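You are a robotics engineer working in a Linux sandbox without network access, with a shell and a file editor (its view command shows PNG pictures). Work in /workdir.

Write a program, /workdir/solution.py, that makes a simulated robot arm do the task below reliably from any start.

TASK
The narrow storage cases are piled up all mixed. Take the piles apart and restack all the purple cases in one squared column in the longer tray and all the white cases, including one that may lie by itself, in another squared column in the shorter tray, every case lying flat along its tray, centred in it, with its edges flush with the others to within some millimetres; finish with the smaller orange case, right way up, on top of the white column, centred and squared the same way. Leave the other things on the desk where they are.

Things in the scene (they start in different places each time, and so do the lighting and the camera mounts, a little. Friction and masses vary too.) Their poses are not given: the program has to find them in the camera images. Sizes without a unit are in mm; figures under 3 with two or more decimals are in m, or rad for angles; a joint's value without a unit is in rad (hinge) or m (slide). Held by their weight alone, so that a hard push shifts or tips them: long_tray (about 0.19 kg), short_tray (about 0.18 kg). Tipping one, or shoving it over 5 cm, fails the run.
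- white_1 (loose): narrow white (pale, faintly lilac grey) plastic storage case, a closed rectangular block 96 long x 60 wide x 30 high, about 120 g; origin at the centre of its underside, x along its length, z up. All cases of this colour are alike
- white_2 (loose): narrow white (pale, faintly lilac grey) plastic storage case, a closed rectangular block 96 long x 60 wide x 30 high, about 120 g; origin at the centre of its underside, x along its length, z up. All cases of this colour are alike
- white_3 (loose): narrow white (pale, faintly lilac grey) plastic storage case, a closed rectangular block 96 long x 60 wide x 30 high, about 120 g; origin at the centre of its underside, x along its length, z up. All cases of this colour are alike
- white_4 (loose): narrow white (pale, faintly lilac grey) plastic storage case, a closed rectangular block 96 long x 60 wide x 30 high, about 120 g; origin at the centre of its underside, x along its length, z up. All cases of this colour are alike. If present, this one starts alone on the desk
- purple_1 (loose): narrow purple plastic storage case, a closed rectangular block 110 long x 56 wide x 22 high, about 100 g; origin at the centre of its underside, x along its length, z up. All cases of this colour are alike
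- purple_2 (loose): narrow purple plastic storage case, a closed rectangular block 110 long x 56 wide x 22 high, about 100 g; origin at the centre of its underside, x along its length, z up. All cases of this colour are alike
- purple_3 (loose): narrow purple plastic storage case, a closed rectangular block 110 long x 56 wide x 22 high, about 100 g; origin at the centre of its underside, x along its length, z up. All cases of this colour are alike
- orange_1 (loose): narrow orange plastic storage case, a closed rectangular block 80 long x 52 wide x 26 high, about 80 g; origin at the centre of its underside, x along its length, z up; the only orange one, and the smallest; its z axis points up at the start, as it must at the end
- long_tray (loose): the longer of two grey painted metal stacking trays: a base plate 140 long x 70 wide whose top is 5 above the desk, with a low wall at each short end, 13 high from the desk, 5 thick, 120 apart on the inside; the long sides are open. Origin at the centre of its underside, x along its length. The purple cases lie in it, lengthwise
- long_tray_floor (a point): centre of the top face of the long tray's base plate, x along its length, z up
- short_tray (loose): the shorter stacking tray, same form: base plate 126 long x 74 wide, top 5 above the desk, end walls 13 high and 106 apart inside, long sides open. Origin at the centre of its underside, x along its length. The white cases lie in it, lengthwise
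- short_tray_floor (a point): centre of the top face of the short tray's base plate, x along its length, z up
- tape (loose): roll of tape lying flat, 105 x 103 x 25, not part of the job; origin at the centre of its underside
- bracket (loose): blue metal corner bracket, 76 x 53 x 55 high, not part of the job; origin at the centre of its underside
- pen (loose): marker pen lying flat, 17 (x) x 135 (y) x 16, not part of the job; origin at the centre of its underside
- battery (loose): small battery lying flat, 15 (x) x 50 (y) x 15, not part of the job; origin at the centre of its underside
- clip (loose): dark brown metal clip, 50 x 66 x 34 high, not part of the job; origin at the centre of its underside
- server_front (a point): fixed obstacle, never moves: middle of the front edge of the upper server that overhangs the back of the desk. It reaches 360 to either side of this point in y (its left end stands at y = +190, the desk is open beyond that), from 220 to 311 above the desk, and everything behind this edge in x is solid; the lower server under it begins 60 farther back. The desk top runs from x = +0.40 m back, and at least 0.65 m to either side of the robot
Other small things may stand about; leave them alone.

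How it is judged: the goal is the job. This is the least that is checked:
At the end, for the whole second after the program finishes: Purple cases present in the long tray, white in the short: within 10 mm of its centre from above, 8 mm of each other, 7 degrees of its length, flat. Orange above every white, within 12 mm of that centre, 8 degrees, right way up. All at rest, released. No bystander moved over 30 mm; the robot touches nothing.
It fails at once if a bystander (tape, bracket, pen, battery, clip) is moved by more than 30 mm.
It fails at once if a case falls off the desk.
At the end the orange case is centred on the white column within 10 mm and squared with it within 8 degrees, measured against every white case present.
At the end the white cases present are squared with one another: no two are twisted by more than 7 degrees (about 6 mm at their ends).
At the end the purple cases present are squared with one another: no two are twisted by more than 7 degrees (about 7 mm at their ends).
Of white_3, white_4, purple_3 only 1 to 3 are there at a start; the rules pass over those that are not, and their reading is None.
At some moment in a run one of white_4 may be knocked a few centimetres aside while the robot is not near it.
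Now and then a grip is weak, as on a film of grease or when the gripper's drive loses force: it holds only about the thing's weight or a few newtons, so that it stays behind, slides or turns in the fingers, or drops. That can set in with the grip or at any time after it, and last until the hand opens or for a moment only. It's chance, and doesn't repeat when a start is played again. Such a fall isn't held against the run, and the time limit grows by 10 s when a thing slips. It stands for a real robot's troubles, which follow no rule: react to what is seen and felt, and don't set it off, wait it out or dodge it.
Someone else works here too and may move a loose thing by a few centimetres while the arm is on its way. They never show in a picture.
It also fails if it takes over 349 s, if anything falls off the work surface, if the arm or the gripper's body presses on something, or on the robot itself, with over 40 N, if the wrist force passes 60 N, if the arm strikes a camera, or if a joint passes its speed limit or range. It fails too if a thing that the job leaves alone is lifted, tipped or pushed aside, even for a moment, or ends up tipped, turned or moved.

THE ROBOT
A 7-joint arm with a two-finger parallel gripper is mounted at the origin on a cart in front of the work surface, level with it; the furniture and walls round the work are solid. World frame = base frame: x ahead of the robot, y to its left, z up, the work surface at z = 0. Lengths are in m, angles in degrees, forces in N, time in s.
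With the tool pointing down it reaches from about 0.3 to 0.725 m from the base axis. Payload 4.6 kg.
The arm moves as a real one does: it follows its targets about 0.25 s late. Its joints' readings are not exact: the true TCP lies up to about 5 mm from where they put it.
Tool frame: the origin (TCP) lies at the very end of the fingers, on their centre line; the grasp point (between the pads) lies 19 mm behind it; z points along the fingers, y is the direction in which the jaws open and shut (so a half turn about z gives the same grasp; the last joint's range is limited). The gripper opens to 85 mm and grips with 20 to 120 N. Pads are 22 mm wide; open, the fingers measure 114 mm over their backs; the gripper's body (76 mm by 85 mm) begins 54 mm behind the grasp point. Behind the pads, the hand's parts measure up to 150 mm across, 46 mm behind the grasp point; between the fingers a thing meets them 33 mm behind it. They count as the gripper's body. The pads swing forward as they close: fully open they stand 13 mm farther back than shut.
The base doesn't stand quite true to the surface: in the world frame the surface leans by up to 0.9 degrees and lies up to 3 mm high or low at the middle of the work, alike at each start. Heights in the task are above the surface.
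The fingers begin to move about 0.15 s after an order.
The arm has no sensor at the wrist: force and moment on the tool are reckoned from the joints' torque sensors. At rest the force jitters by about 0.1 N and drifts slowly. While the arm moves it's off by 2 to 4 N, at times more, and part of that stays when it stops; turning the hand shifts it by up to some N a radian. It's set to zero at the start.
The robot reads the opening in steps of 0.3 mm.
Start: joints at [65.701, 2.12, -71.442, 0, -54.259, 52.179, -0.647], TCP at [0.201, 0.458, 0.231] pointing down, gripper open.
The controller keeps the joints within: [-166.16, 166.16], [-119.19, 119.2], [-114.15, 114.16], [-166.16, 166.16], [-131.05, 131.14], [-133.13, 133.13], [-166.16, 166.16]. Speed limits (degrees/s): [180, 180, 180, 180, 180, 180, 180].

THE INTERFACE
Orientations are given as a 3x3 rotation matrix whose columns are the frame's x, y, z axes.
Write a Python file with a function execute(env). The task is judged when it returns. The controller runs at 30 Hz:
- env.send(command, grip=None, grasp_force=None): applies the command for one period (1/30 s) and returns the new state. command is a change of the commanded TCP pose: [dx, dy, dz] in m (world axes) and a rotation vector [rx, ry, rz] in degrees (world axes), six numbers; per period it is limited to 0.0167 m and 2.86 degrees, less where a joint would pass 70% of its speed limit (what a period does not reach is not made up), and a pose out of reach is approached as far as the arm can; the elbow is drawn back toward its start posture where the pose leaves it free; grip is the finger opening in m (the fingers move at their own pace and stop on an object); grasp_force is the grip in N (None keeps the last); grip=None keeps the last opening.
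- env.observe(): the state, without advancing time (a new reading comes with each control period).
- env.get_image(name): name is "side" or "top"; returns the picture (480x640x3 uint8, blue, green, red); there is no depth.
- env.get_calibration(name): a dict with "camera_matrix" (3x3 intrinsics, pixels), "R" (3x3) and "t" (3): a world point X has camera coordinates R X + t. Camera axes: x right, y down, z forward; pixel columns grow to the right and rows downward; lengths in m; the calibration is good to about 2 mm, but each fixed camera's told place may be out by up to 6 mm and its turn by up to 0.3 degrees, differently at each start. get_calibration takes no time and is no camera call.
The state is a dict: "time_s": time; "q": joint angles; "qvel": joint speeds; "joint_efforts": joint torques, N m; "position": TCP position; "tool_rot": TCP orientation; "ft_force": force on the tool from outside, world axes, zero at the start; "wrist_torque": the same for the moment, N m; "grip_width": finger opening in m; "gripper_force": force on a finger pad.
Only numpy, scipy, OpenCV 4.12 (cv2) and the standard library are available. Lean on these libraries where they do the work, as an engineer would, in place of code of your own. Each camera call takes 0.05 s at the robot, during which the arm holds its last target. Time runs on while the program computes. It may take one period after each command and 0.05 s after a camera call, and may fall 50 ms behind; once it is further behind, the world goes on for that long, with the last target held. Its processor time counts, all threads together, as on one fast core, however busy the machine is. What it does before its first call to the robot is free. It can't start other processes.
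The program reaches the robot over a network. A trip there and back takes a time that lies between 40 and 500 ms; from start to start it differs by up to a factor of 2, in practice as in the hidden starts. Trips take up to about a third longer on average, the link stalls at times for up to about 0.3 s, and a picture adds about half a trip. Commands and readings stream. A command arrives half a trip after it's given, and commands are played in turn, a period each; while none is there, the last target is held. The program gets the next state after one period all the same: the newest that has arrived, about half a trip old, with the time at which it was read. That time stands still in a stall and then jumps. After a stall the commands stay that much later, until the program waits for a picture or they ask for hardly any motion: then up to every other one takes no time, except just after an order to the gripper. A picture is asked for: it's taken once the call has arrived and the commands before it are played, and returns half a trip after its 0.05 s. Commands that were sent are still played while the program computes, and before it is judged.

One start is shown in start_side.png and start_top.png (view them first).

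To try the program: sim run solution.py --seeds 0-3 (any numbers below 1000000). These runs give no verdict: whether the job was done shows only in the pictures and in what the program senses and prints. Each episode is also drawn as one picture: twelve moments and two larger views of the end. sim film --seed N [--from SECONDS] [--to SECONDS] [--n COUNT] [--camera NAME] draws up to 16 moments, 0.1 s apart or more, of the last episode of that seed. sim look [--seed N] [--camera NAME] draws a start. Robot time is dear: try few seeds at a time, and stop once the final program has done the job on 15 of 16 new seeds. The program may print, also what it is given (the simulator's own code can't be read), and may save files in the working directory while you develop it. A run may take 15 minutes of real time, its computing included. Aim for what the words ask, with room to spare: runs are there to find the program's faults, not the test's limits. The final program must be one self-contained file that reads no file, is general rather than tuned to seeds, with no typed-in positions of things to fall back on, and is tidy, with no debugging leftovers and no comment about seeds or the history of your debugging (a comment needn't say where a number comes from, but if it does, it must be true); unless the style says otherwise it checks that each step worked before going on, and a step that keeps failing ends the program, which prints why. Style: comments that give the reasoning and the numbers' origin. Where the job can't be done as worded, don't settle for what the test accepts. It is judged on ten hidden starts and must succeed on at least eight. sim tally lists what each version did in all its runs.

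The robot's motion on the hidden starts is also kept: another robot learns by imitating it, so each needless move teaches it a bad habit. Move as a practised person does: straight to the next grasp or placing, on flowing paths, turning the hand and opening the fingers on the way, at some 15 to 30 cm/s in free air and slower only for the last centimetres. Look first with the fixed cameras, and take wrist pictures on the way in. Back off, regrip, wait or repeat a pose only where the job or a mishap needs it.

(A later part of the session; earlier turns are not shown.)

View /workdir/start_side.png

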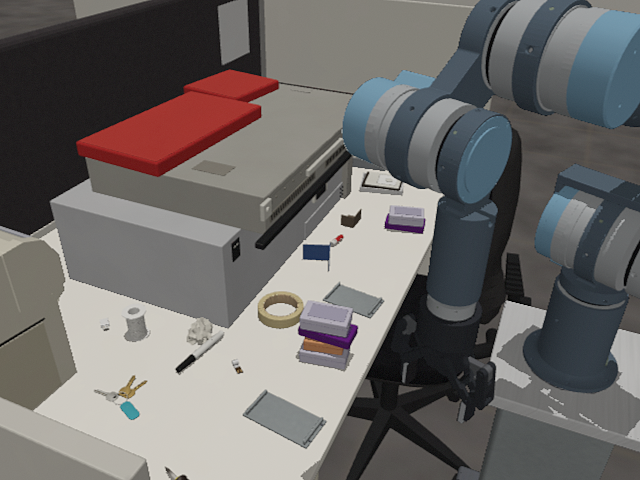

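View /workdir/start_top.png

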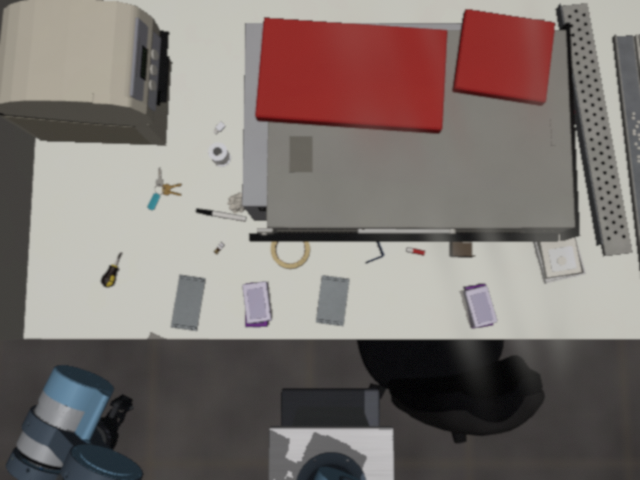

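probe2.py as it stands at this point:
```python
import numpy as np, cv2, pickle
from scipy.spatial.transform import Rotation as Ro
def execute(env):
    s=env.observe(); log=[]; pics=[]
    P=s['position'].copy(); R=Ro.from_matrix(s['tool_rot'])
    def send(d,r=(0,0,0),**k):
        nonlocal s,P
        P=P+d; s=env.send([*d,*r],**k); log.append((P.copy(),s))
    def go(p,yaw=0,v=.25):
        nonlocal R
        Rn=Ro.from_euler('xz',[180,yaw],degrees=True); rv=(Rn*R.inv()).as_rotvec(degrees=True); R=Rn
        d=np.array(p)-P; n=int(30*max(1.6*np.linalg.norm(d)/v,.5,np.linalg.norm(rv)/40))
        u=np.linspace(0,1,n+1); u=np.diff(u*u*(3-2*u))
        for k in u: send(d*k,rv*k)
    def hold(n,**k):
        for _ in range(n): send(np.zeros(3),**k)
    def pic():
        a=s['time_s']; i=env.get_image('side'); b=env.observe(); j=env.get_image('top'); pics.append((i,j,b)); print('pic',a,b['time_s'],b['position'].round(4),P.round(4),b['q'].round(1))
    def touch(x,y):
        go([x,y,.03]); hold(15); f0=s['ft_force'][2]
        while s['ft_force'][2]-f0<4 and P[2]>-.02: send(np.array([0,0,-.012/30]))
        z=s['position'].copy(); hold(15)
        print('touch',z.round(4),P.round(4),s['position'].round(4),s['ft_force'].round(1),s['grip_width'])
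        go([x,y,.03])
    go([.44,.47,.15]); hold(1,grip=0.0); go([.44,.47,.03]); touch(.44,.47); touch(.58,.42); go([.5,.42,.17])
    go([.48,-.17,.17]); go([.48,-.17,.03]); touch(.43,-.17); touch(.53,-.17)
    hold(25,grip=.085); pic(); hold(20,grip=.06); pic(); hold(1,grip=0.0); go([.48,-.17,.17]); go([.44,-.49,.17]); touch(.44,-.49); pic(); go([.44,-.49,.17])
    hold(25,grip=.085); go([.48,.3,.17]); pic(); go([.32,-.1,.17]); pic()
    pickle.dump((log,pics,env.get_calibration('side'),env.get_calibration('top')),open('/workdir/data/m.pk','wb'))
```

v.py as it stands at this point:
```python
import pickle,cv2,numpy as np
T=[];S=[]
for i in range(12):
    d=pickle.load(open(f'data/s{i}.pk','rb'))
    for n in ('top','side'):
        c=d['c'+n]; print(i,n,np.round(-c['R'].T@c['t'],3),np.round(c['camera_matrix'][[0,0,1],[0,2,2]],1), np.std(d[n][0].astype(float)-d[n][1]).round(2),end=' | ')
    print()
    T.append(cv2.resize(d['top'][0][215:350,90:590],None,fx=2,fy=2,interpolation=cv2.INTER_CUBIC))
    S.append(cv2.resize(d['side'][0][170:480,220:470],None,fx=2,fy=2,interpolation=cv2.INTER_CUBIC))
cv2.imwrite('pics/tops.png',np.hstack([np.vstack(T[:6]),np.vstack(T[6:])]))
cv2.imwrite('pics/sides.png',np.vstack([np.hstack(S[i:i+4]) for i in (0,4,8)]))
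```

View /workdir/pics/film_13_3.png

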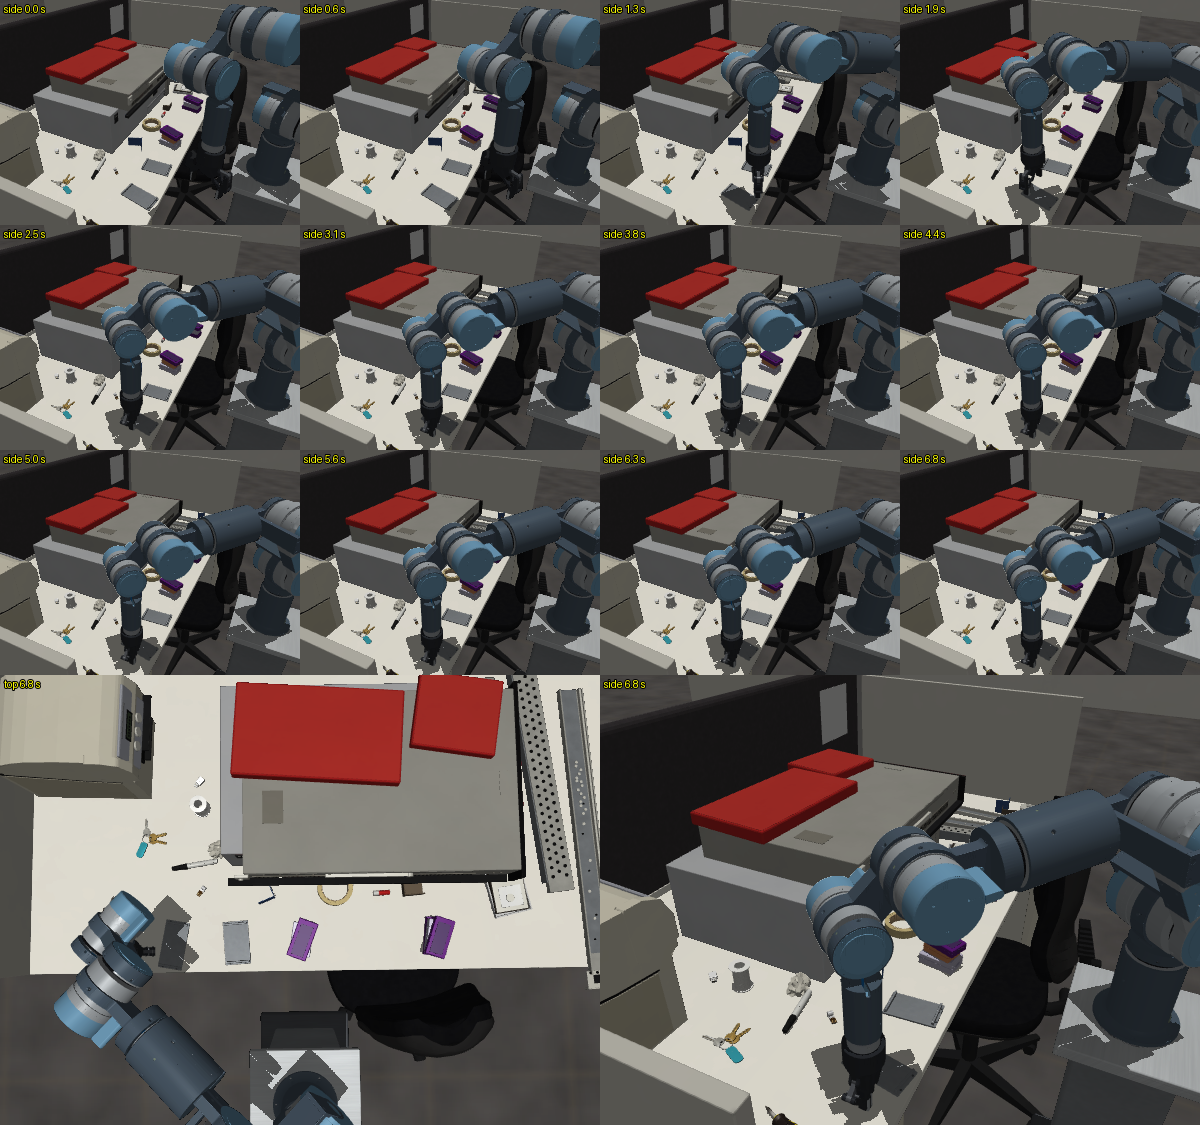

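```bash
cd /workdir; python3 - <<'E'
t=open('probe2.py').read()
t=t.replace("go([x,y,.03]); hold(15); f0","go([x,y,.011]); hold(20); f0").replace("<4 and","<1.5 and").replace("-.012/30","-.004/30").replace("z=s['position'].copy(); hold(15)","z=s['position'].copy(); [send(np.array([0,0,.0003])) for _ in range(3)]; hold(5); dump()")
t=t.replace("    def touch","    def dump(): pickle.dump((log,pics,env.get_calibration('side'),env.get_calibration('top')),open('/workdir/data/m.pk','wb'))\n    def touch")
t=t.replace("[send(np.array([0,0,.0003])) for _ in range(3)]; hold(5); dump()","[send(np.array([0,0,.0005])) for _ in range(3)]; hold(12); dump()")
open('probe2.py','w').write(t)
E
sim run probe2.py --seeds 3-3
```

```text
seed 3: ran (57.91 s)
  peaks (forces smoothed over 0.04 s; joint_speed as a share of its limit): {'wrist_N': 27.8, 'joint_speed': 0.23}; upsets: ['short_tray was moved 25 mm at 50.7 s']
  printed:
    touch [ 0.4401  0.4702 -0.0026] [ 0.44    0.47   -0.0031] [ 0.4401  0.4702 -0.0027] [-5.6 -5.5 19.9] 0.0
    touch [ 0.5801  0.4202 -0.0021] [ 0.58    0.42   -0.0024] [ 0.5801  0.4202 -0.0022] [-5.7 -3.3 12.6] 0.0
    touch [ 0.4301 -0.1699 -0.0072] [ 0.43   -0.17   -0.0076] [ 0.4301 -0.1699 -0.0074] [-7.7  2.3 26.6] 0.0
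    touch [ 0.5305 -0.17    0.0088] [ 0.53   -0.17    0.0081] [ 0.5297 -0.1697  0.0073] [ 1.1 -1.6 -0.2] 0.0
    pic 31.8333 32.1333 [ 0.53   -0.1698  0.0302] [ 0.53 -0.17  0.03] [-18.4  16.4 -81.4   0.  -44.1  38.1 -18.4]
    pic 33.0833 33.3667 [ 0.5301 -0.1699  0.0304] [ 0.53 -0.17  0.03] [-18.4  16.4 -81.4   0.  -44.1  38.1 -18.3]
    touch [ 0.4401 -0.4899 -0.011 ] [ 0.44   -0.49   -0.0114] [ 0.4401 -0.4899 -0.0111] [-5.   2.2 17.9] 0.0
    pic 45.3 45.6083 [ 0.4404 -0.4902  0.0225] [ 0.44 -0.49  0.03] [-48.6  35.5 -59.9   0.  -36.8  47.7 -48.6]
    pic 52.6083 52.9083 [0.48   0.2968 0.1702] [0.48 0.3  0.17] [ 31.2  13.5 -67.7  -0.  -47.8  51.   31.2]
    pic 55.95 56.2333 [ 0.3221 -0.095   0.1703] [ 0.32 -0.1   0.17] [ -17.4  -27.7 -101.8   -0.   -68.9   36.9  -17.3]
seed 3 drawn, picture: /workdir/pics/film_14_3.png
1 run
```

```bash
cd /workdir; cat > a.py <<'E'
import pickle,numpy as np,cv2
np.set_printoptions(suppress=True,linewidth=200)
log,pics,cs,ct=pickle.load(open('data/m.pk','rb'))
for i,(P,s) in enumerate(log):
    if (i<110 and i%4==0) or abs(s['ft_force'][2])>3 and i%2==0 or (30.9<s['time_s']<33.2) and i%2==0: print(i,round(s['time_s'],2),(P*1e3).round(1),(s['position']*1e3).round(2),s['ft_force'].round(1),round(s['grip_width'],4),round(s['gripper_force'],1))
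cv2.imwrite('pics/m.png',np.vstack([np.hstack([p[0],p[1]]) for p in pics[1:]]))
E
python3 a.py
```

View /workdir/pics/m.png

```text
0 0.0 [200.8 457.9 230.9] [200.49 457.84 231.04] [0. 0. 0.] 0.0854 0.0
4 0.09 [207.5 458.2 228.7] [200.49 457.84 231.07] [-0.  -0.1  0. ] 0.0854 0.0
8 0.23 [221.8 458.9 223.8] [200.54 457.81 231.08] [-0.3  0.2  0. ] 0.0854 0.0
12 0.37 [242.1 460.  217. ] [202.83 457.67 230.29] [-0.9 -0.2  0.1] 0.0854 0.0
16 0.49 [267.  461.2 208.5] [209.71 458.23 228.09] [-1.4 -1.4  0.3] 0.0854 0.0
20 0.61 [294.8 462.6 199.1] [220.18 458.92 224.58] [-2.3 -1.9 -0.3] 0.0854 0.0
24 0.77 [323.9 464.1 189.3] [241.63 460.53 217.42] [-1.8 -1.1 -1.9] 0.0854 0.0
28 0.9 [352.9 465.6 179.5] [265.03 462.18 209.58] [-1.6 -1.5 -2.1] 0.0854 0.0
32 1.02 [380.1 467.  170.3] [289.84 463.6  201.23] [-0.9 -1.6 -1.7] 0.0854 0.0
36 1.17 [403.9 468.2 162.2] [319.75 465.24 191.16] [-0.8 -1.1 -1.7] 0.0854 0.0
40 1.29 [422.9 469.1 155.8] [346.32 466.6  182.2 ] [-1.2 -1.1 -1.4] 0.0854 0.0
44 1.43 [435.5 469.8 151.5] [373.32 467.86 173.04] [-0.3 -1.6 -1.2] 0.0854 0.0
48 1.56 [440. 470. 150.] [397.33 468.89 164.82] [-1.4 -2.  -1.3] 0.0854 0.0
52 1.69 [440.  470.  144.4] [416.79 469.64 158.09] [-2.2 -1.1 -1.4] 0.0854 0.0
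56 1.81 [440.  470.  123.4] [428.93 469.97 153.83] [-0.8 -3.4 -1.3] 0.0854 0.0
60 1.96 [440.  470.   93.9] [436.6  470.12 150.59] [-0.4 -3.  -1.1] 0.0786 0.0
64 2.09 [440.  470.   63.5] [439.2  470.59 143.26] [ 0.3 -2.7 -0.6] 0.0603 0.0
68 2.23 [440.  470.   39.6] [440.02 470.73 124.38] [-0.4 -1.1 -0.2] 0.0401 0.0
72 2.35 [440. 470.  30.] [440.22 470.65  99.74] [-0.5 -1.7 -0.1] 0.0202 0.0
76 2.5 [440.  470.   26.7] [440.22 470.52  68.71] [ 0.4 -2.2 -1.1] 0.0003 0.0
80 2.62 [440.  470.   19.6] [440.06 470.3   48.05] [-0.6 -1.4 -0.5] 0.0 0.0
84 2.77 [440. 470.  13.] [440.1  470.24  35.66] [-0.6 -2.3 -0.7] 0.0 0.0
88 2.9 [440. 470.  11.] [440.26 470.4   28.38] [ 0.4 -3.1  0.5] 0.0 0.0
92 3.03 [440. 470.  11.] [440.26 470.31  21.16] [ 0.8 -2.5 -0.7] 0.0 0.0
96 3.17 [440. 470.  11.] [440.13 470.16  15.36] [ 0.8 -3.  -0.3] 0.0 0.0
100 3.28 [440. 470.  11.] [440.1  470.14  12.92] [ 0.6 -2.9 -0.2] 0.0 0.0
104 3.42 [440. 470.  11.] [440.19 470.22  11.91] [ 0.2 -3.1 -0.3] 0.0 0.0
108 3.53 [440.  470.   10.9] [440.3  470.34  11.6 ] [ 0.3 -3.3 -0.2] 0.0 0.0
224 7.43 [440.  470.   -4.6] [440.13 470.17  -2.62] [-1.7 -2.6  7. ] 0.0 3.1
226 7.5 [440.  470.   -3.6] [440.15 470.19  -2.65] [-2.9 -3.5 11.1] 0.0 5.2
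228 7.57 [440.  470.   -3.1] [440.14 470.2   -2.66] [-3.9 -4.2 14. ] 0.0 6.7
230 7.61 [440.  470.   -3.1] [440.15 470.19  -2.69] [-4.5 -4.7 16.3] 0.0 7.9
232 7.69 [440.  470.   -3.1] [440.15 470.21  -2.68] [-5.6 -5.4 19.8] 0.0 9.6
234 7.75 [440.  470.   -3.1] [440.15 470.21  -2.69] [-5.6 -5.5 19.8] 0.0 9.6
236 7.82 [440.  470.   -3.1] [440.15 470.19  -2.69] [-5.5 -5.5 19.9] 0.0 9.6
238 7.88 [440.  470.   -3.1] [440.15 470.2   -2.69] [-5.6 -5.5 19.9] 0.0 9.6
240 7.94 [440.  470.   -2.7] [440.16 470.2   -2.69] [-5.6 -5.5 19.9] 0.0 9.6
242 8.03 [440.  470.    0.3] [440.14 470.2   -2.7 ] [-5.6 -5.4 20. ] 0.0 9.6
244 8.1 [440.  470.    5.5] [440.15 470.2   -2.7 ] [-5.6 -5.5 19.8] 0.0 9.6
246 8.15 [440.  470.   11.8] [440.14 470.19  -2.7 ] [-5.6 -5.5 19.9] 0.0 9.6
248 8.21 [440.  470.   18.3] [440.14 470.19  -2.7 ] [-5.6 -5.5 19.8] 0.0 9.6
250 8.28 [440.  470.   24.2] [440.14 470.19  -2.62] [-3.1 -3.8  7.5] 0.0 3.5
256 8.5 [442.  469.3  29.7] [439.99 470.01   7.48] [-0.6 -1.9 -3.4] 0.0 0.0
258 8.54 [447.8 467.2  28.9] [440.1  470.12  10.88] [-0.3 -2.  -3.6] 0.0 0.0
260 8.61 [456.5 464.1  27.8] [440.24 470.28  16.37] [ 0.4 -1.4 -3.9] 0.0 0.0
262 8.68 [467.8 460.1  26.2] [440.33 470.37  21.67] [ 0.1 -1.2 -3.3] 0.0 0.0
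264 8.76 [480.8 455.4  24.5] [440.61 470.31  25.35] [-0.5 -0.6 -3.1] 0.0 0.0
266 8.82 [495.1 450.3  22.5] [441.93 469.82  27.36] [-1.1 -0.6 -3.1] 0.0 0.0
416 13.82 [580.  420.   -2.9] [580.13 420.18  -2.13] [-2.1 -1.9  3.9] -0.0 2.2
418 13.9 [580.  420.   -2.4] [580.14 420.19  -2.16] [-3.8 -2.4  8.1] 0.0 4.4
420 13.95 [580.  420.   -2.4] [580.12 420.21  -2.19] [-4.6 -2.8 10.4] 0.0 5.5
422 14.03 [580.  420.   -2.4] [580.14 420.21  -2.19] [-5.7 -3.4 12.6] 0.0 6.7
424 14.07 [580.  420.   -2.4] [580.16 420.21  -2.17] [-5.7 -3.3 12.6] 0.0 6.7
426 14.15 [580.  420.   -2.4] [580.15 420.21  -2.19] [-5.7 -3.3 12.6] 0.0 6.7
428 14.22 [580.  420.   -2.4] [580.13 420.22  -2.19] [-5.6 -3.3 12.6] 0.0 6.7
430 14.28 [580. 420.  -2.] [580.16 420.22  -2.18] [-5.7 -3.3 12.6] 0.0 6.7
432 14.37 [580.  420.    0.9] [580.13 420.19  -2.2 ] [-5.6 -3.3 12.6] 0.0 6.7
434 14.43 [580. 420.   6.] [580.13 420.2   -2.21] [-5.6 -3.3 12.6] 0.0 6.7
436 14.48 [580.  420.   12.2] [580.15 420.2   -2.18] [-5.7 -3.3 12.6] 0.0 6.7
438 14.57 [580.  420.   18.6] [580.13 420.21  -2.21] [-5.7 -3.3 12.5] 0.0 6.7
444 14.77 [580. 420.  30.] [579.86 419.98   2.11] [-0.9 -1.3 -3.6] 0.0 0.0
446 14.83 [579.  420.   31.8] [579.92 420.01   6.84] [-0.5 -2.2 -3.5] 0.0 0.0
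448 14.86 [576.1 420.   36.8] [580.   420.08   8.87] [ 0.1 -2.  -3.5] 0.0 0.0
450 14.93 [571.7 420.   44.6] [580.22 420.22  15.14] [-0.5 -1.9 -3.4] 0.0 0.0
452 14.93 [566.  420.   54.6] [580.22 420.22  15.14] [-0.5 -1.9 -3.4] 0.0 0.0
454 14.93 [559.3 420.   66.3] [580.22 420.22  15.14] [-0.5 -1.9 -3.4] 0.0 0.0
456 15.14 [551.8 420.   79.3] [579.89 420.    27.7 ] [-0.4 -2.6 -3.5] 0.0 0.0
464 15.43 [520.7 420.  133.7] [574.66 419.93  40.33] [ 1.4 -3.2 -3.6] 0.0 0.0
466 15.5 [514.  420.  145.4] [570.88 419.92  46.49] [ 1.7 -2.3 -4.3] 0.0 0.0
468 15.57 [508.3 420.  155.4] [566.08 420.07  55.1 ] [ 1.4 -3.1 -3.9] 0.0 0.0
474 15.77 [500. 420. 170.] [546.79 420.6   89.91] [ 3.  -1.8 -3.2] 0.0 0.0
482 16.02 [499.7 411.5 170. ] [519.36 420.85 138.46] [ 0.7 -2.5 -3. ] 0.0 0.0
484 16.07 [499.6 407.  170. ] [514.95 420.84 146.12] [ 0.5 -2.5 -4.1] 0.0 0.0
800 26.63 [ 430.  -170.    -8.6] [ 430.11 -169.87   -7.28] [-2.   0.4  9.4] 0.0 4.6
802 26.7 [ 430.  -170.    -7.6] [ 430.12 -169.87   -7.31] [-3.9  1.1 15.9] 0.0 7.8
804 26.76 [ 430.  -170.    -7.6] [ 430.15 -169.89   -7.32] [-5.6  1.7 21.3] 0.0 10.6
806 26.82 [ 430.  -170.    -7.6] [ 430.13 -169.88   -7.35] [-7.3  2.1 26.2] 0.0 13.0
808 26.9 [ 430.  -170.    -7.6] [ 430.15 -169.88   -7.35] [-7.7  2.3 26.6] 0.0 13.2
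810 26.96 [ 430.  -170.    -7.6] [ 430.16 -169.88   -7.34] [-7.7  2.2 26.6] 0.0 13.2
812 27.03 [ 430.  -170.    -7.6] [ 430.14 -169.88   -7.36] [-7.6  2.3 26.6] 0.0 13.2
814 27.09 [ 430.  -170.    -7.6] [ 430.14 -169.89   -7.35] [-7.7  2.3 26.6] 0.0 13.2
816 27.16 [ 430.  -170.    -5.8] [ 430.15 -169.88   -7.34] [-6.8  1.9 23.7] 0.0 11.8
818 27.22 [ 430. -170.   -1.] [ 430.14 -169.89   -7.33] [-6.7  1.9 22.7] 0.0 11.3
820 27.27 [ 430.  -170.     5.6] [ 430.14 -169.89   -7.32] [-6.1  1.7 21.5] 0.0 10.7
822 27.36 [ 430.  -170.    13.1] [ 430.13 -169.87   -7.31] [-5.2  1.4 17.7] 0.0 8.9
828 27.57 [ 430.  -170.    29.5] [ 429.88 -169.78   -2.4 ] [ 0.1 -1.  -3.6] 0.0 0.0
830 27.6 [ 430.8 -170.    29.8] [ 429.81 -169.74    0.03] [ 0.3 -1.6 -3.9] 0.0 0.0
832 27.69 [ 436.7 -170.    28.7] [ 430.02 -169.82    8.12] [ 0.2 -2.6 -3.7] 0.0 0.0
834 27.77 [ 447.1 -170.    26.7] [ 430.26 -169.92   15.1 ] [ 0.1 -2.9 -3.5] 0.0 0.0
836 27.82 [ 460.7 -170.    24.2] [ 430.38 -169.98   19.86] [-0.3 -3.7 -3.3] 0.0 0.0
930 30.97 [ 530.  -170.    29.7] [ 530.07 -169.81   11.66] [ 0.9 -1.4 -1.4] 0.0 0.0
932 31.03 [ 530. -170.   30.] [ 530.1  -169.84   14.62] [ 0.7 -1.2 -2.1] 0.0 0.0
934 31.09 [ 530. -170.   30.] [ 530.17 -169.86   17.54] [ 1.  -1.2 -2.5] 0.0 0.0
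936 31.17 [ 530. -170.   30.] [ 530.26 -169.89   20.96] [ 1.3 -2.2 -2.5] 0.0 0.0
938 31.22 [ 530. -170.   30.] [ 530.25 -169.9    23.11] [ 1.1 -1.7 -2.2] 0.0 0.0
940 31.3 [ 530. -170.   30.] [ 530.26 -169.89   26.17] [ 0.7 -1.9 -2.7] 0.0 0.0
942 31.36 [ 530. -170.   30.] [ 530.26 -169.9    27.63] [ 0.6 -2.  -3. ] 0.0015 0.0
944 31.43 [ 530. -170.   30.] [ 530.21 -169.89   28.78] [ 0.6 -1.8 -2.8] 0.0119 0.0
946 31.47 [ 530. -170.   30.] [ 530.16 -169.86   29.08] [ 0.6 -1.7 -2.9] 0.0171 0.0
948 31.57 [ 530. -170.   30.] [ 530.1  -169.85   29.67] [ 0.7 -1.7 -2.8] 0.0321 0.0
950 31.62 [ 530. -170.   30.] [ 530.08 -169.84   29.86] [ 0.7 -1.8 -2.8] 0.0407 0.0
952 31.68 [ 530. -170.   30.] [ 530.07 -169.84   29.97] [ 0.6 -1.8 -2.8] 0.0496 0.0
954 31.76 [ 530. -170.   30.] [ 530.08 -169.82   30.08] [ 0.6 -1.9 -2.8] 0.0606 0.0
956 31.83 [ 530. -170.   30.] [ 530.07 -169.84   30.13] [ 0.6 -2.  -2.8] 0.071 0.0
958 32.46 [ 530. -170.   30.] [ 530.01 -169.8    30.27] [ 0.6 -1.9 -2.9] 0.0851 0.0
960 32.52 [ 530. -170.   30.] [ 529.99 -169.8    30.27] [ 0.6 -1.9 -2.9] 0.0851 0.0
962 32.62 [ 530. -170.   30.] [ 529.99 -169.8    30.26] [ 0.7 -1.9 -2.9] 0.0851 0.0
964 32.66 [ 530. -170.   30.] [ 530.   -169.81   30.27] [ 0.6 -1.9 -2.9] 0.0851 0.0
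966 32.73 [ 530. -170.   30.] [ 529.98 -169.81   30.26] [ 0.7 -1.8 -3.1] 0.0826 0.0
968 32.81 [ 530. -170.   30.] [ 529.98 -169.81   30.28] [ 0.6 -1.9 -2.8] 0.0728 0.0
970 32.88 [ 530. -170.   30.] [ 529.96 -169.79   30.29] [ 0.7 -1.9 -2.8] 0.0633 0.0
972 32.93 [ 530. -170.   30.] [ 529.95 -169.79   30.29] [ 0.7 -1.9 -2.8] 0.06 0.0
974 33.02 [ 530. -170.   30.] [ 530.05 -169.82   30.33] [ 0.6 -1.7 -2.7] 0.06 0.0
976 33.08 [ 530. -170.   30.] [ 530.06 -169.83   30.32] [ 0.7 -1.6 -2.6] 0.06 0.0
988 34.06 [ 512.9 -170.    77.8] [ 529.9  -169.77   30.81] [ 1.  -1.8 -3.5] 0.0468 0.0
990 34.12 [ 507.7 -170.    92.5] [ 529.23 -169.55   33.24] [ 1.6 -1.8 -3.3] 0.0367 0.0
992 34.2 [ 502.3 -170.   107.5] [ 527.03 -169.33   38.78] [ 1.6 -1.7 -3.2] 0.0254 0.0
994 34.26 [ 497.1 -170.   122.2] [ 524.74 -169.35   45.26] [ 1.9 -1.4 -3.4] 0.0168 0.0
996 34.33 [ 492.2 -170.   135.9] [ 521.49 -169.51   54.81] [ 1.5 -1.4 -3.4] 0.0067 0.0
1000 34.47 [ 484.2 -170.   158.2] [ 512.83 -169.84   80.61] [ 1.  -1.3 -3.7] 0.0 0.0
1002 34.51 [ 481.6 -170.   165.5] [ 509.95 -169.91   89.1 ] [ 1.8 -1.5 -3.9] 0.0 0.0
1004 34.59 [ 480.2 -170.   169.5] [ 503.92 -169.97  106.38] [ 0.5 -1.7 -4.2] 0.0 0.0
1006 34.67 [ 480.  -170.3  170. ] [ 498.58 -170.01  121.67] [ 0.9 -2.2 -3.3] 0.0 0.0
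1016 34.96 [ 476.6 -197.5  170. ] [ 483.59 -170.19  162.14] [ 1.  -2.4 -3. ] 0.0 0.0
1018 35.05 [ 475.3 -207.4  170. ] [ 481.64 -171.51  166.17] [ 0.4 -1.7 -3.3] 0.0 0.0
1296 44.33 [ 440.  -490.   -12.4] [ 440.09 -489.86  -10.99] [-1.7 -0.8  5.9] 0.0 2.8
1298 44.4 [ 440.  -490.   -11.4] [ 440.1  -489.86  -11.04] [-3.   0.3 10.5] 0.0 5.1
1300 44.46 [ 440.  -490.   -11.4] [ 440.1  -489.89  -11.04] [-3.8  1.1 13.9] 0.0 6.8
1302 44.52 [ 440.  -490.   -11.4] [ 440.11 -489.89  -11.06] [-4.9  2.  17.7] 0.0 8.7
1304 44.59 [ 440.  -490.   -11.4] [ 440.11 -489.9   -11.06] [-4.9  2.2 17.9] 0.0 8.8
1306 44.66 [ 440.  -490.   -11.4] [ 440.1  -489.9   -11.06] [-5.   2.2 17.9] 0.0 8.8
1308 44.72 [ 440.  -490.   -11.4] [ 440.11 -489.89  -11.07] [-5.   2.3 17.9] 0.0 8.8
1310 44.79 [ 440.  -490.   -11.4] [ 440.11 -489.89  -11.07] [-5.   2.2 17.9] 0.0 8.8
1312 44.86 [ 440.  -490.    -9.4] [ 440.11 -489.88  -11.06] [-5.   2.3 17.8] 0.0 8.8
1314 44.89 [ 440.  -490.    -4.1] [ 440.11 -489.9   -11.06] [-5.   2.2 17.9] 0.0 8.8
1316 45.0 [ 440.  -490.     3.2] [ 440.11 -489.89  -11.07] [-5.1  2.3 17.9] 0.0 8.8
1318 45.04 [ 440.  -490.    11.4] [ 440.09 -489.88  -11.09] [-5.1  2.3 17.9] 0.0 8.8
1320 45.13 [ 440.  -490.    19.3] [ 440.12 -489.9   -11.03] [-4.7  1.8 11.8] 0.0 5.9
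1326 45.91 [ 440.  -490.    30.6] [ 440.08 -489.84   29.36] [ 0.1 -1.1 -3.3] 0.0 0.0
1328 45.97 [ 440.  -490.    35.2] [ 440.04 -489.81   29.6 ] [ 0.1 -1.5 -3.5] 0.0 0.0
1330 46.06 [ 440.  -490.    43.5] [ 440.04 -489.8    29.87] [ 0.  -1.6 -3.5] 0.0 0.0
1332 46.12 [ 440. -490.   55.] [ 440.03 -489.81   29.99] [-0.1 -1.7 -3.6] 0.0 0.0
1334 46.18 [ 440.  -490.    68.7] [ 440.04 -489.81   30.2 ] [-0.1 -1.5 -3.8] 0.0 0.0
1336 46.25 [ 440. -490.   84.] [ 439.98 -489.73   31.15] [-0.1 -1.7 -3.8] 0.0 0.0
1338 46.32 [ 440. -490.  100.] [ 439.9  -489.63   34.  ] [-0.3 -1.6 -4.1] 0.0 0.0
1340 46.38 [ 440. -490.  116.] [ 439.91 -489.65   39.46] [ 0.6 -1.2 -3.9] 0.0 0.0
1342 46.46 [ 440.  -490.   131.3] [ 440.04 -489.8    48.52] [ 1.4 -2.3 -3.6] 0.0 0.0
1344 46.51 [ 440. -490.  145.] [ 440.13 -489.91   56.08] [ 0.4 -2.5 -4.1] 0.0 0.0
1346 46.58 [ 440.  -490.   156.5] [ 440.3  -490.08   69.59] [ 0.  -2.2 -3.6] 0.0 0.0
1354 46.85 [ 440. -490.  170.] [ 440.75 -490.63  126.66] [ 1.6 -2.6 -3.5] 0.0 0.0
1364 47.19 [ 440. -490.  170.] [ 440.23 -490.04  166.06] [ 0.9 -2.2 -3. ] 0.0147 0.0
1366 47.25 [ 440. -490.  170.] [ 440.01 -489.79  167.42] [ 0.7 -2.1 -3.2] 0.0233 0.0
1368 47.31 [ 440. -490.  170.] [ 439.83 -489.56  168.25] [ 0.5 -2.7 -3.3] 0.0321 0.0
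1370 47.39 [ 440. -490.  170.] [ 439.66 -489.38  168.98] [ 0.3 -2.7 -3.4] 0.0444 0.0
1372 47.43 [ 440. -490.  170.] [ 439.7  -489.42  169.26] [ 0.3 -2.4 -3.4] 0.0508 0.0
1374 47.52 [ 440. -490.  170.] [ 439.86 -489.6   169.7 ] [ 0.2 -2.4 -3.4] 0.0643 0.0
1376 47.58 [ 440. -490.  170.] [ 439.91 -489.65  169.84] [ 0.2 -2.4 -3.5] 0.071 0.0
1378 47.66 [ 440.  -489.6  170. ] [ 440.   -489.75  170.09] [ 0.  -2.6 -3.5] 0.0823 0.0
1380 47.73 [ 440.1 -488.4  170. ] [ 440.07 -489.86  170.28] [ 0.2 -2.6 -3.3] 0.0851 0.0
1382 47.78 [ 440.2 -486.4  170. ] [ 440.17 -489.95  170.45] [ 0.1 -2.5 -3.4] 0.0851 0.0
1384 47.86 [ 440.3 -483.6  170. ] [ 440.27 -490.02  170.62] [ 0.1 -2.4 -3.3] 0.0851 0.0
1386 47.92 [ 440.5 -480.1  170. ] [ 440.36 -490.04  170.77] [ 0.1 -2.3 -3.1] 0.0851 0.0
1388 47.96 [ 440.7 -475.8  170. ] [ 440.35 -489.88  170.77] [ 0.3 -2.3 -3.1] 0.0851 0.0
1390 48.02 [ 441.  -470.9  170. ] [ 440.26 -489.29  170.69] [ 0.3 -2.9 -3.1] 0.0851 0.0
1498 51.65 [476.1 223.8 170. ] [472.31 150.57 169.9 ] [-0.6 -3.6 -3.2] 0.0851 0.0
```

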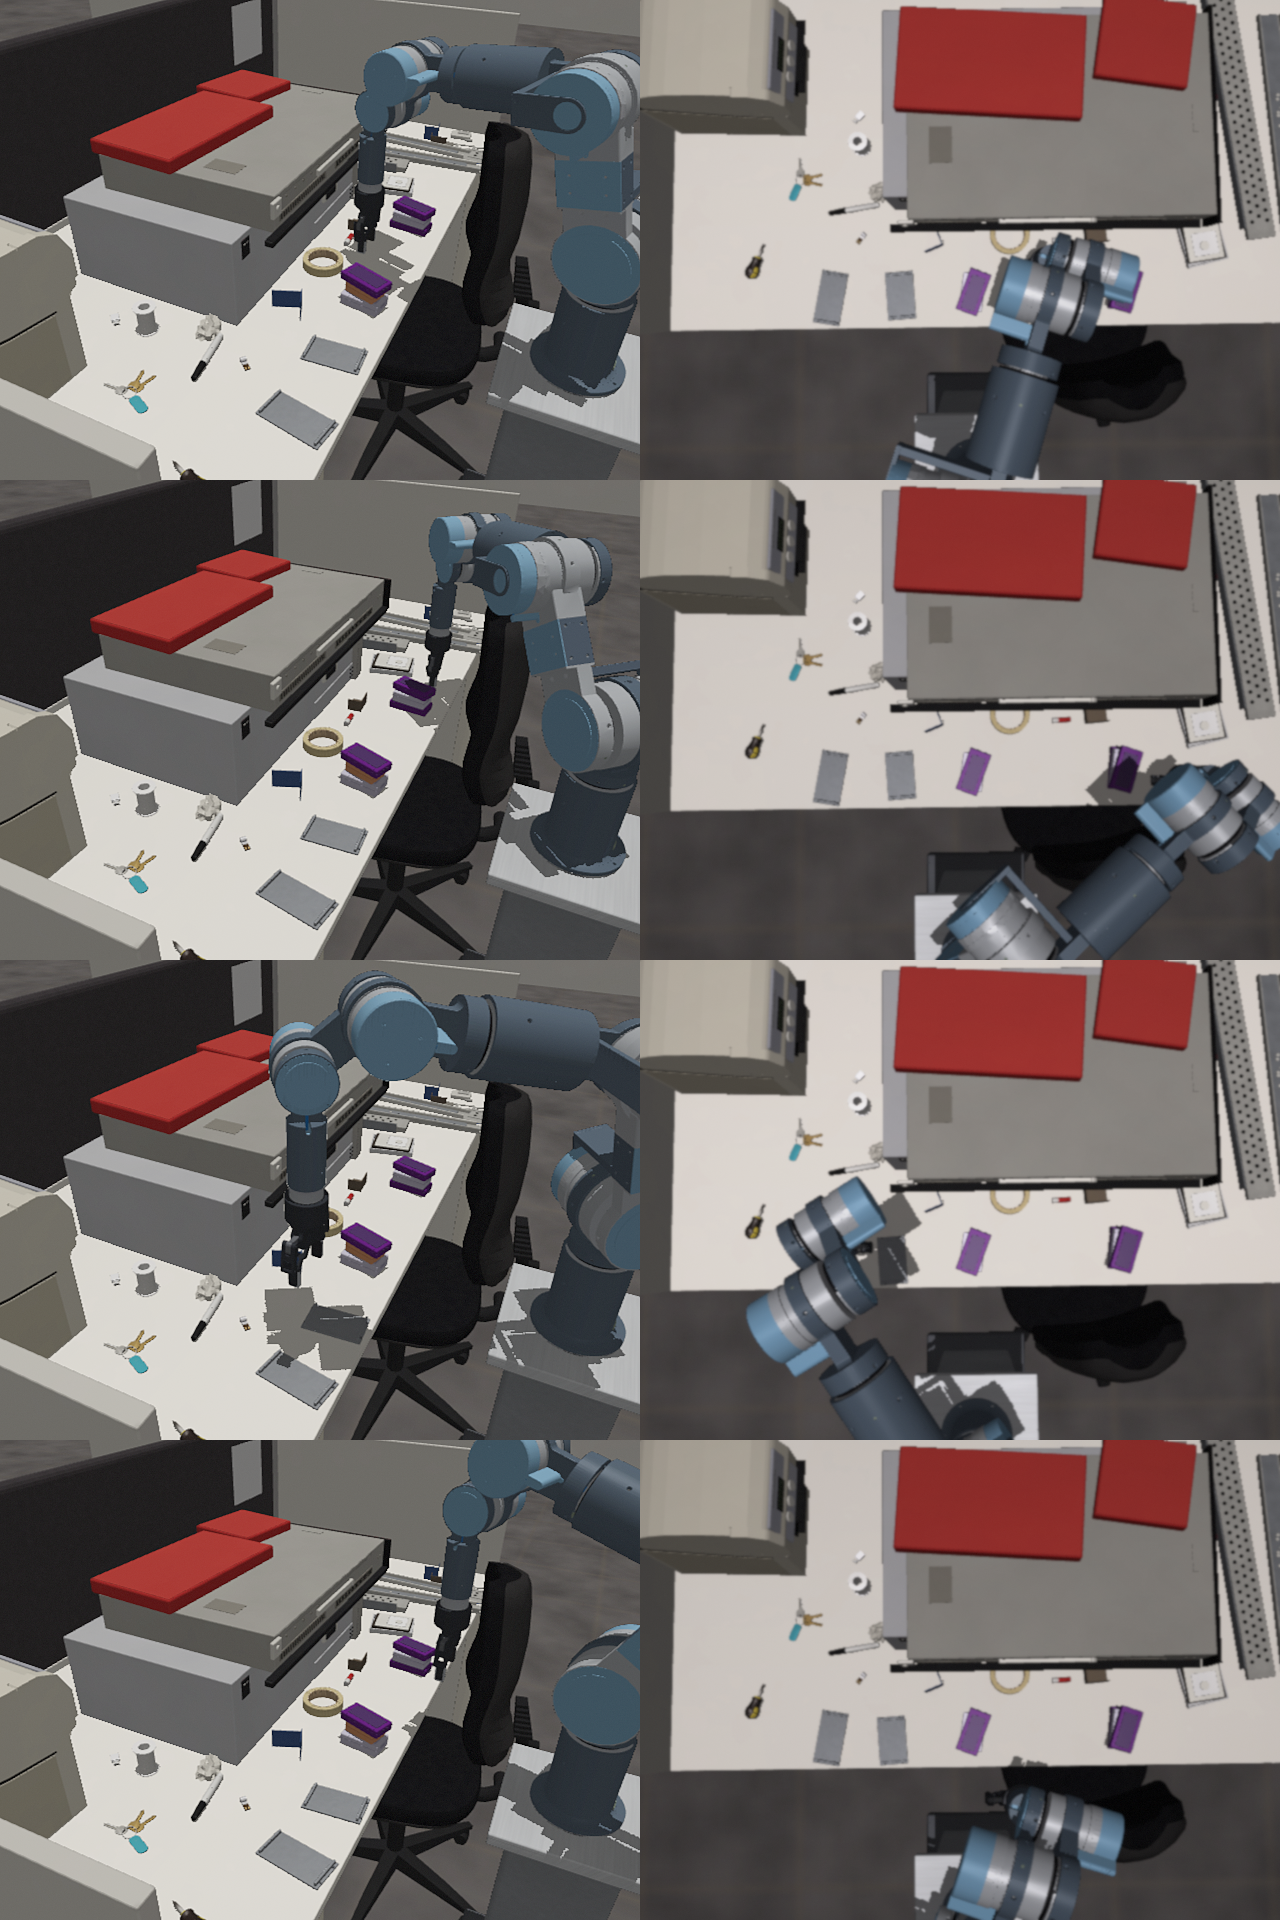

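```bash
cd /workdir; python3 - <<'E'
t=open('probe2.py').read()
i=t.index("    go([.44,.47,.15])")
t=t[:i].replace("go([x,y,.011])","go([x,y,.007])").replace("<1.5 and","<2.5 and").replace("data/m.pk","data/m2.pk")+"    hold(1,grip=0.0); go([.44,.49,.1]); touch(.44,.49)\n"
open('probe3.py','w').write(t)
E
sim run probe3.py --seeds 4-7 | grep -v drawn
cat > v3.py <<'E'
import pickle,cv2,numpy as np
L=lambda i:pickle.load(open(f'data/s{i}.pk','rb'))
O=[];T=[]
for i in range(12):
  for n,sl,out in(('side',np.s_[170:480,220:470],O),('top',np.s_[215:350,120:540],T)):
    d=L(i); im=cv2.GaussianBlur(d[n][0].astype(np.float32),(0,0),.7); c=d['c'+n]
    X=np.array([[x,y,0] for x in np.linspace(.41,.58,10) for y in np.linspace(-.45,.45,40)])
    p=(X@c['R'].T+c['t'])@c['camera_matrix'].T; p=(p[:,:2]/p[:,2:]).astype(int); p=p[p[:,1]<480]
    desk=np.median(im[p[:,1],p[:,0]],0); print(i,n,desk.round(),end=' ')
    l=np.log(im[sl]/desk+.05); u=l[...,0]-l[...,1]; v=l[...,2]-l[...,1]
    out.append(np.clip(np.dstack([128+u*1000,128+0*u,128+v*1000]),0,255).astype(np.uint8))
    out[-1]=np.hstack([out[-1],np.dstack([np.clip(100+(u+v)*1200,0,255).astype(np.uint8)]*3)])
  print()
cv2.imwrite('pics/c.png',np.vstack([np.hstack(O[i:i+4]) for i in (0,4,8)]+[cv2.copyMakeBorder(np.hstack(T[i:i+2]),0,0,0,320,0) for i in range(0,12,2)]))
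E
python3 v3.py
```

View /workdir/pics/c.png

```text
seed 4: ran (8.43 s)
  peaks (forces smoothed over 0.04 s; joint_speed as a share of its limit): {'wrist_N': 29.2, 'joint_speed': 0.23}
  printed:
    touch [ 0.44    0.49   -0.0025] [ 0.44    0.49   -0.0036] [ 0.4401  0.4901 -0.0026] [-6.5 -0.5 29.7] 0.0
seed 5: ran (8.43 s)
  peaks (forces smoothed over 0.04 s; joint_speed as a share of its limit): {'wrist_N': 27.06, 'joint_speed': 0.23}
  printed:
    touch [ 0.44    0.49   -0.0025] [ 0.44    0.49   -0.0034] [ 0.4401  0.4901 -0.0026] [-3.  -7.6 27.3] 0.0
seed 6: ran (8.32 s)
  peaks (forces smoothed over 0.04 s; joint_speed as a share of its limit): {'wrist_N': 23.66, 'joint_speed': 0.22}
  printed:
    touch [ 0.44    0.4901 -0.0025] [ 0.44    0.49   -0.0031] [ 0.4401  0.4901 -0.0026] [-4.6 -8.8 23.6] 0.0
seed 7: ran (8.32 s)
  peaks (forces smoothed over 0.04 s; joint_speed as a share of its limit): {'wrist_N': 25.5, 'joint_speed': 0.23}
  printed:
    touch [ 0.44    0.4901 -0.0025] [ 0.44    0.49   -0.0032] [ 0.44    0.4901 -0.0026] [-5.9 -5.8 26.1] 0.0
4 run
0 side [208. 214. 216.] 0 top [193. 202. 208.] 
1 side [199. 209. 216.] 1 top [186. 201. 211.] 
2 side [209. 215. 216.] 2 top [211. 213. 216.] 
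3 side [207. 214. 217.] 3 top [198. 203. 210.] 
4 side [206. 206. 205.] 4 top [206. 202. 203.] 
5 side [219. 217. 217.] 5 top [206. 200. 200.] 
6 side [209. 206. 207.] 6 top [180. 177. 181.] 
7 side [216. 215. 214.] 7 top [184. 182. 185.] 
8 side [212. 215. 213.] 8 top [216. 207. 206.] 
9 side [216. 215. 215.] 9 top [201. 200. 203.] 
10 side [200. 210. 216.] 10 top [200. 210. 219.] 
11 side [184. 182. 186.] 11 top [183. 190. 197.]
```

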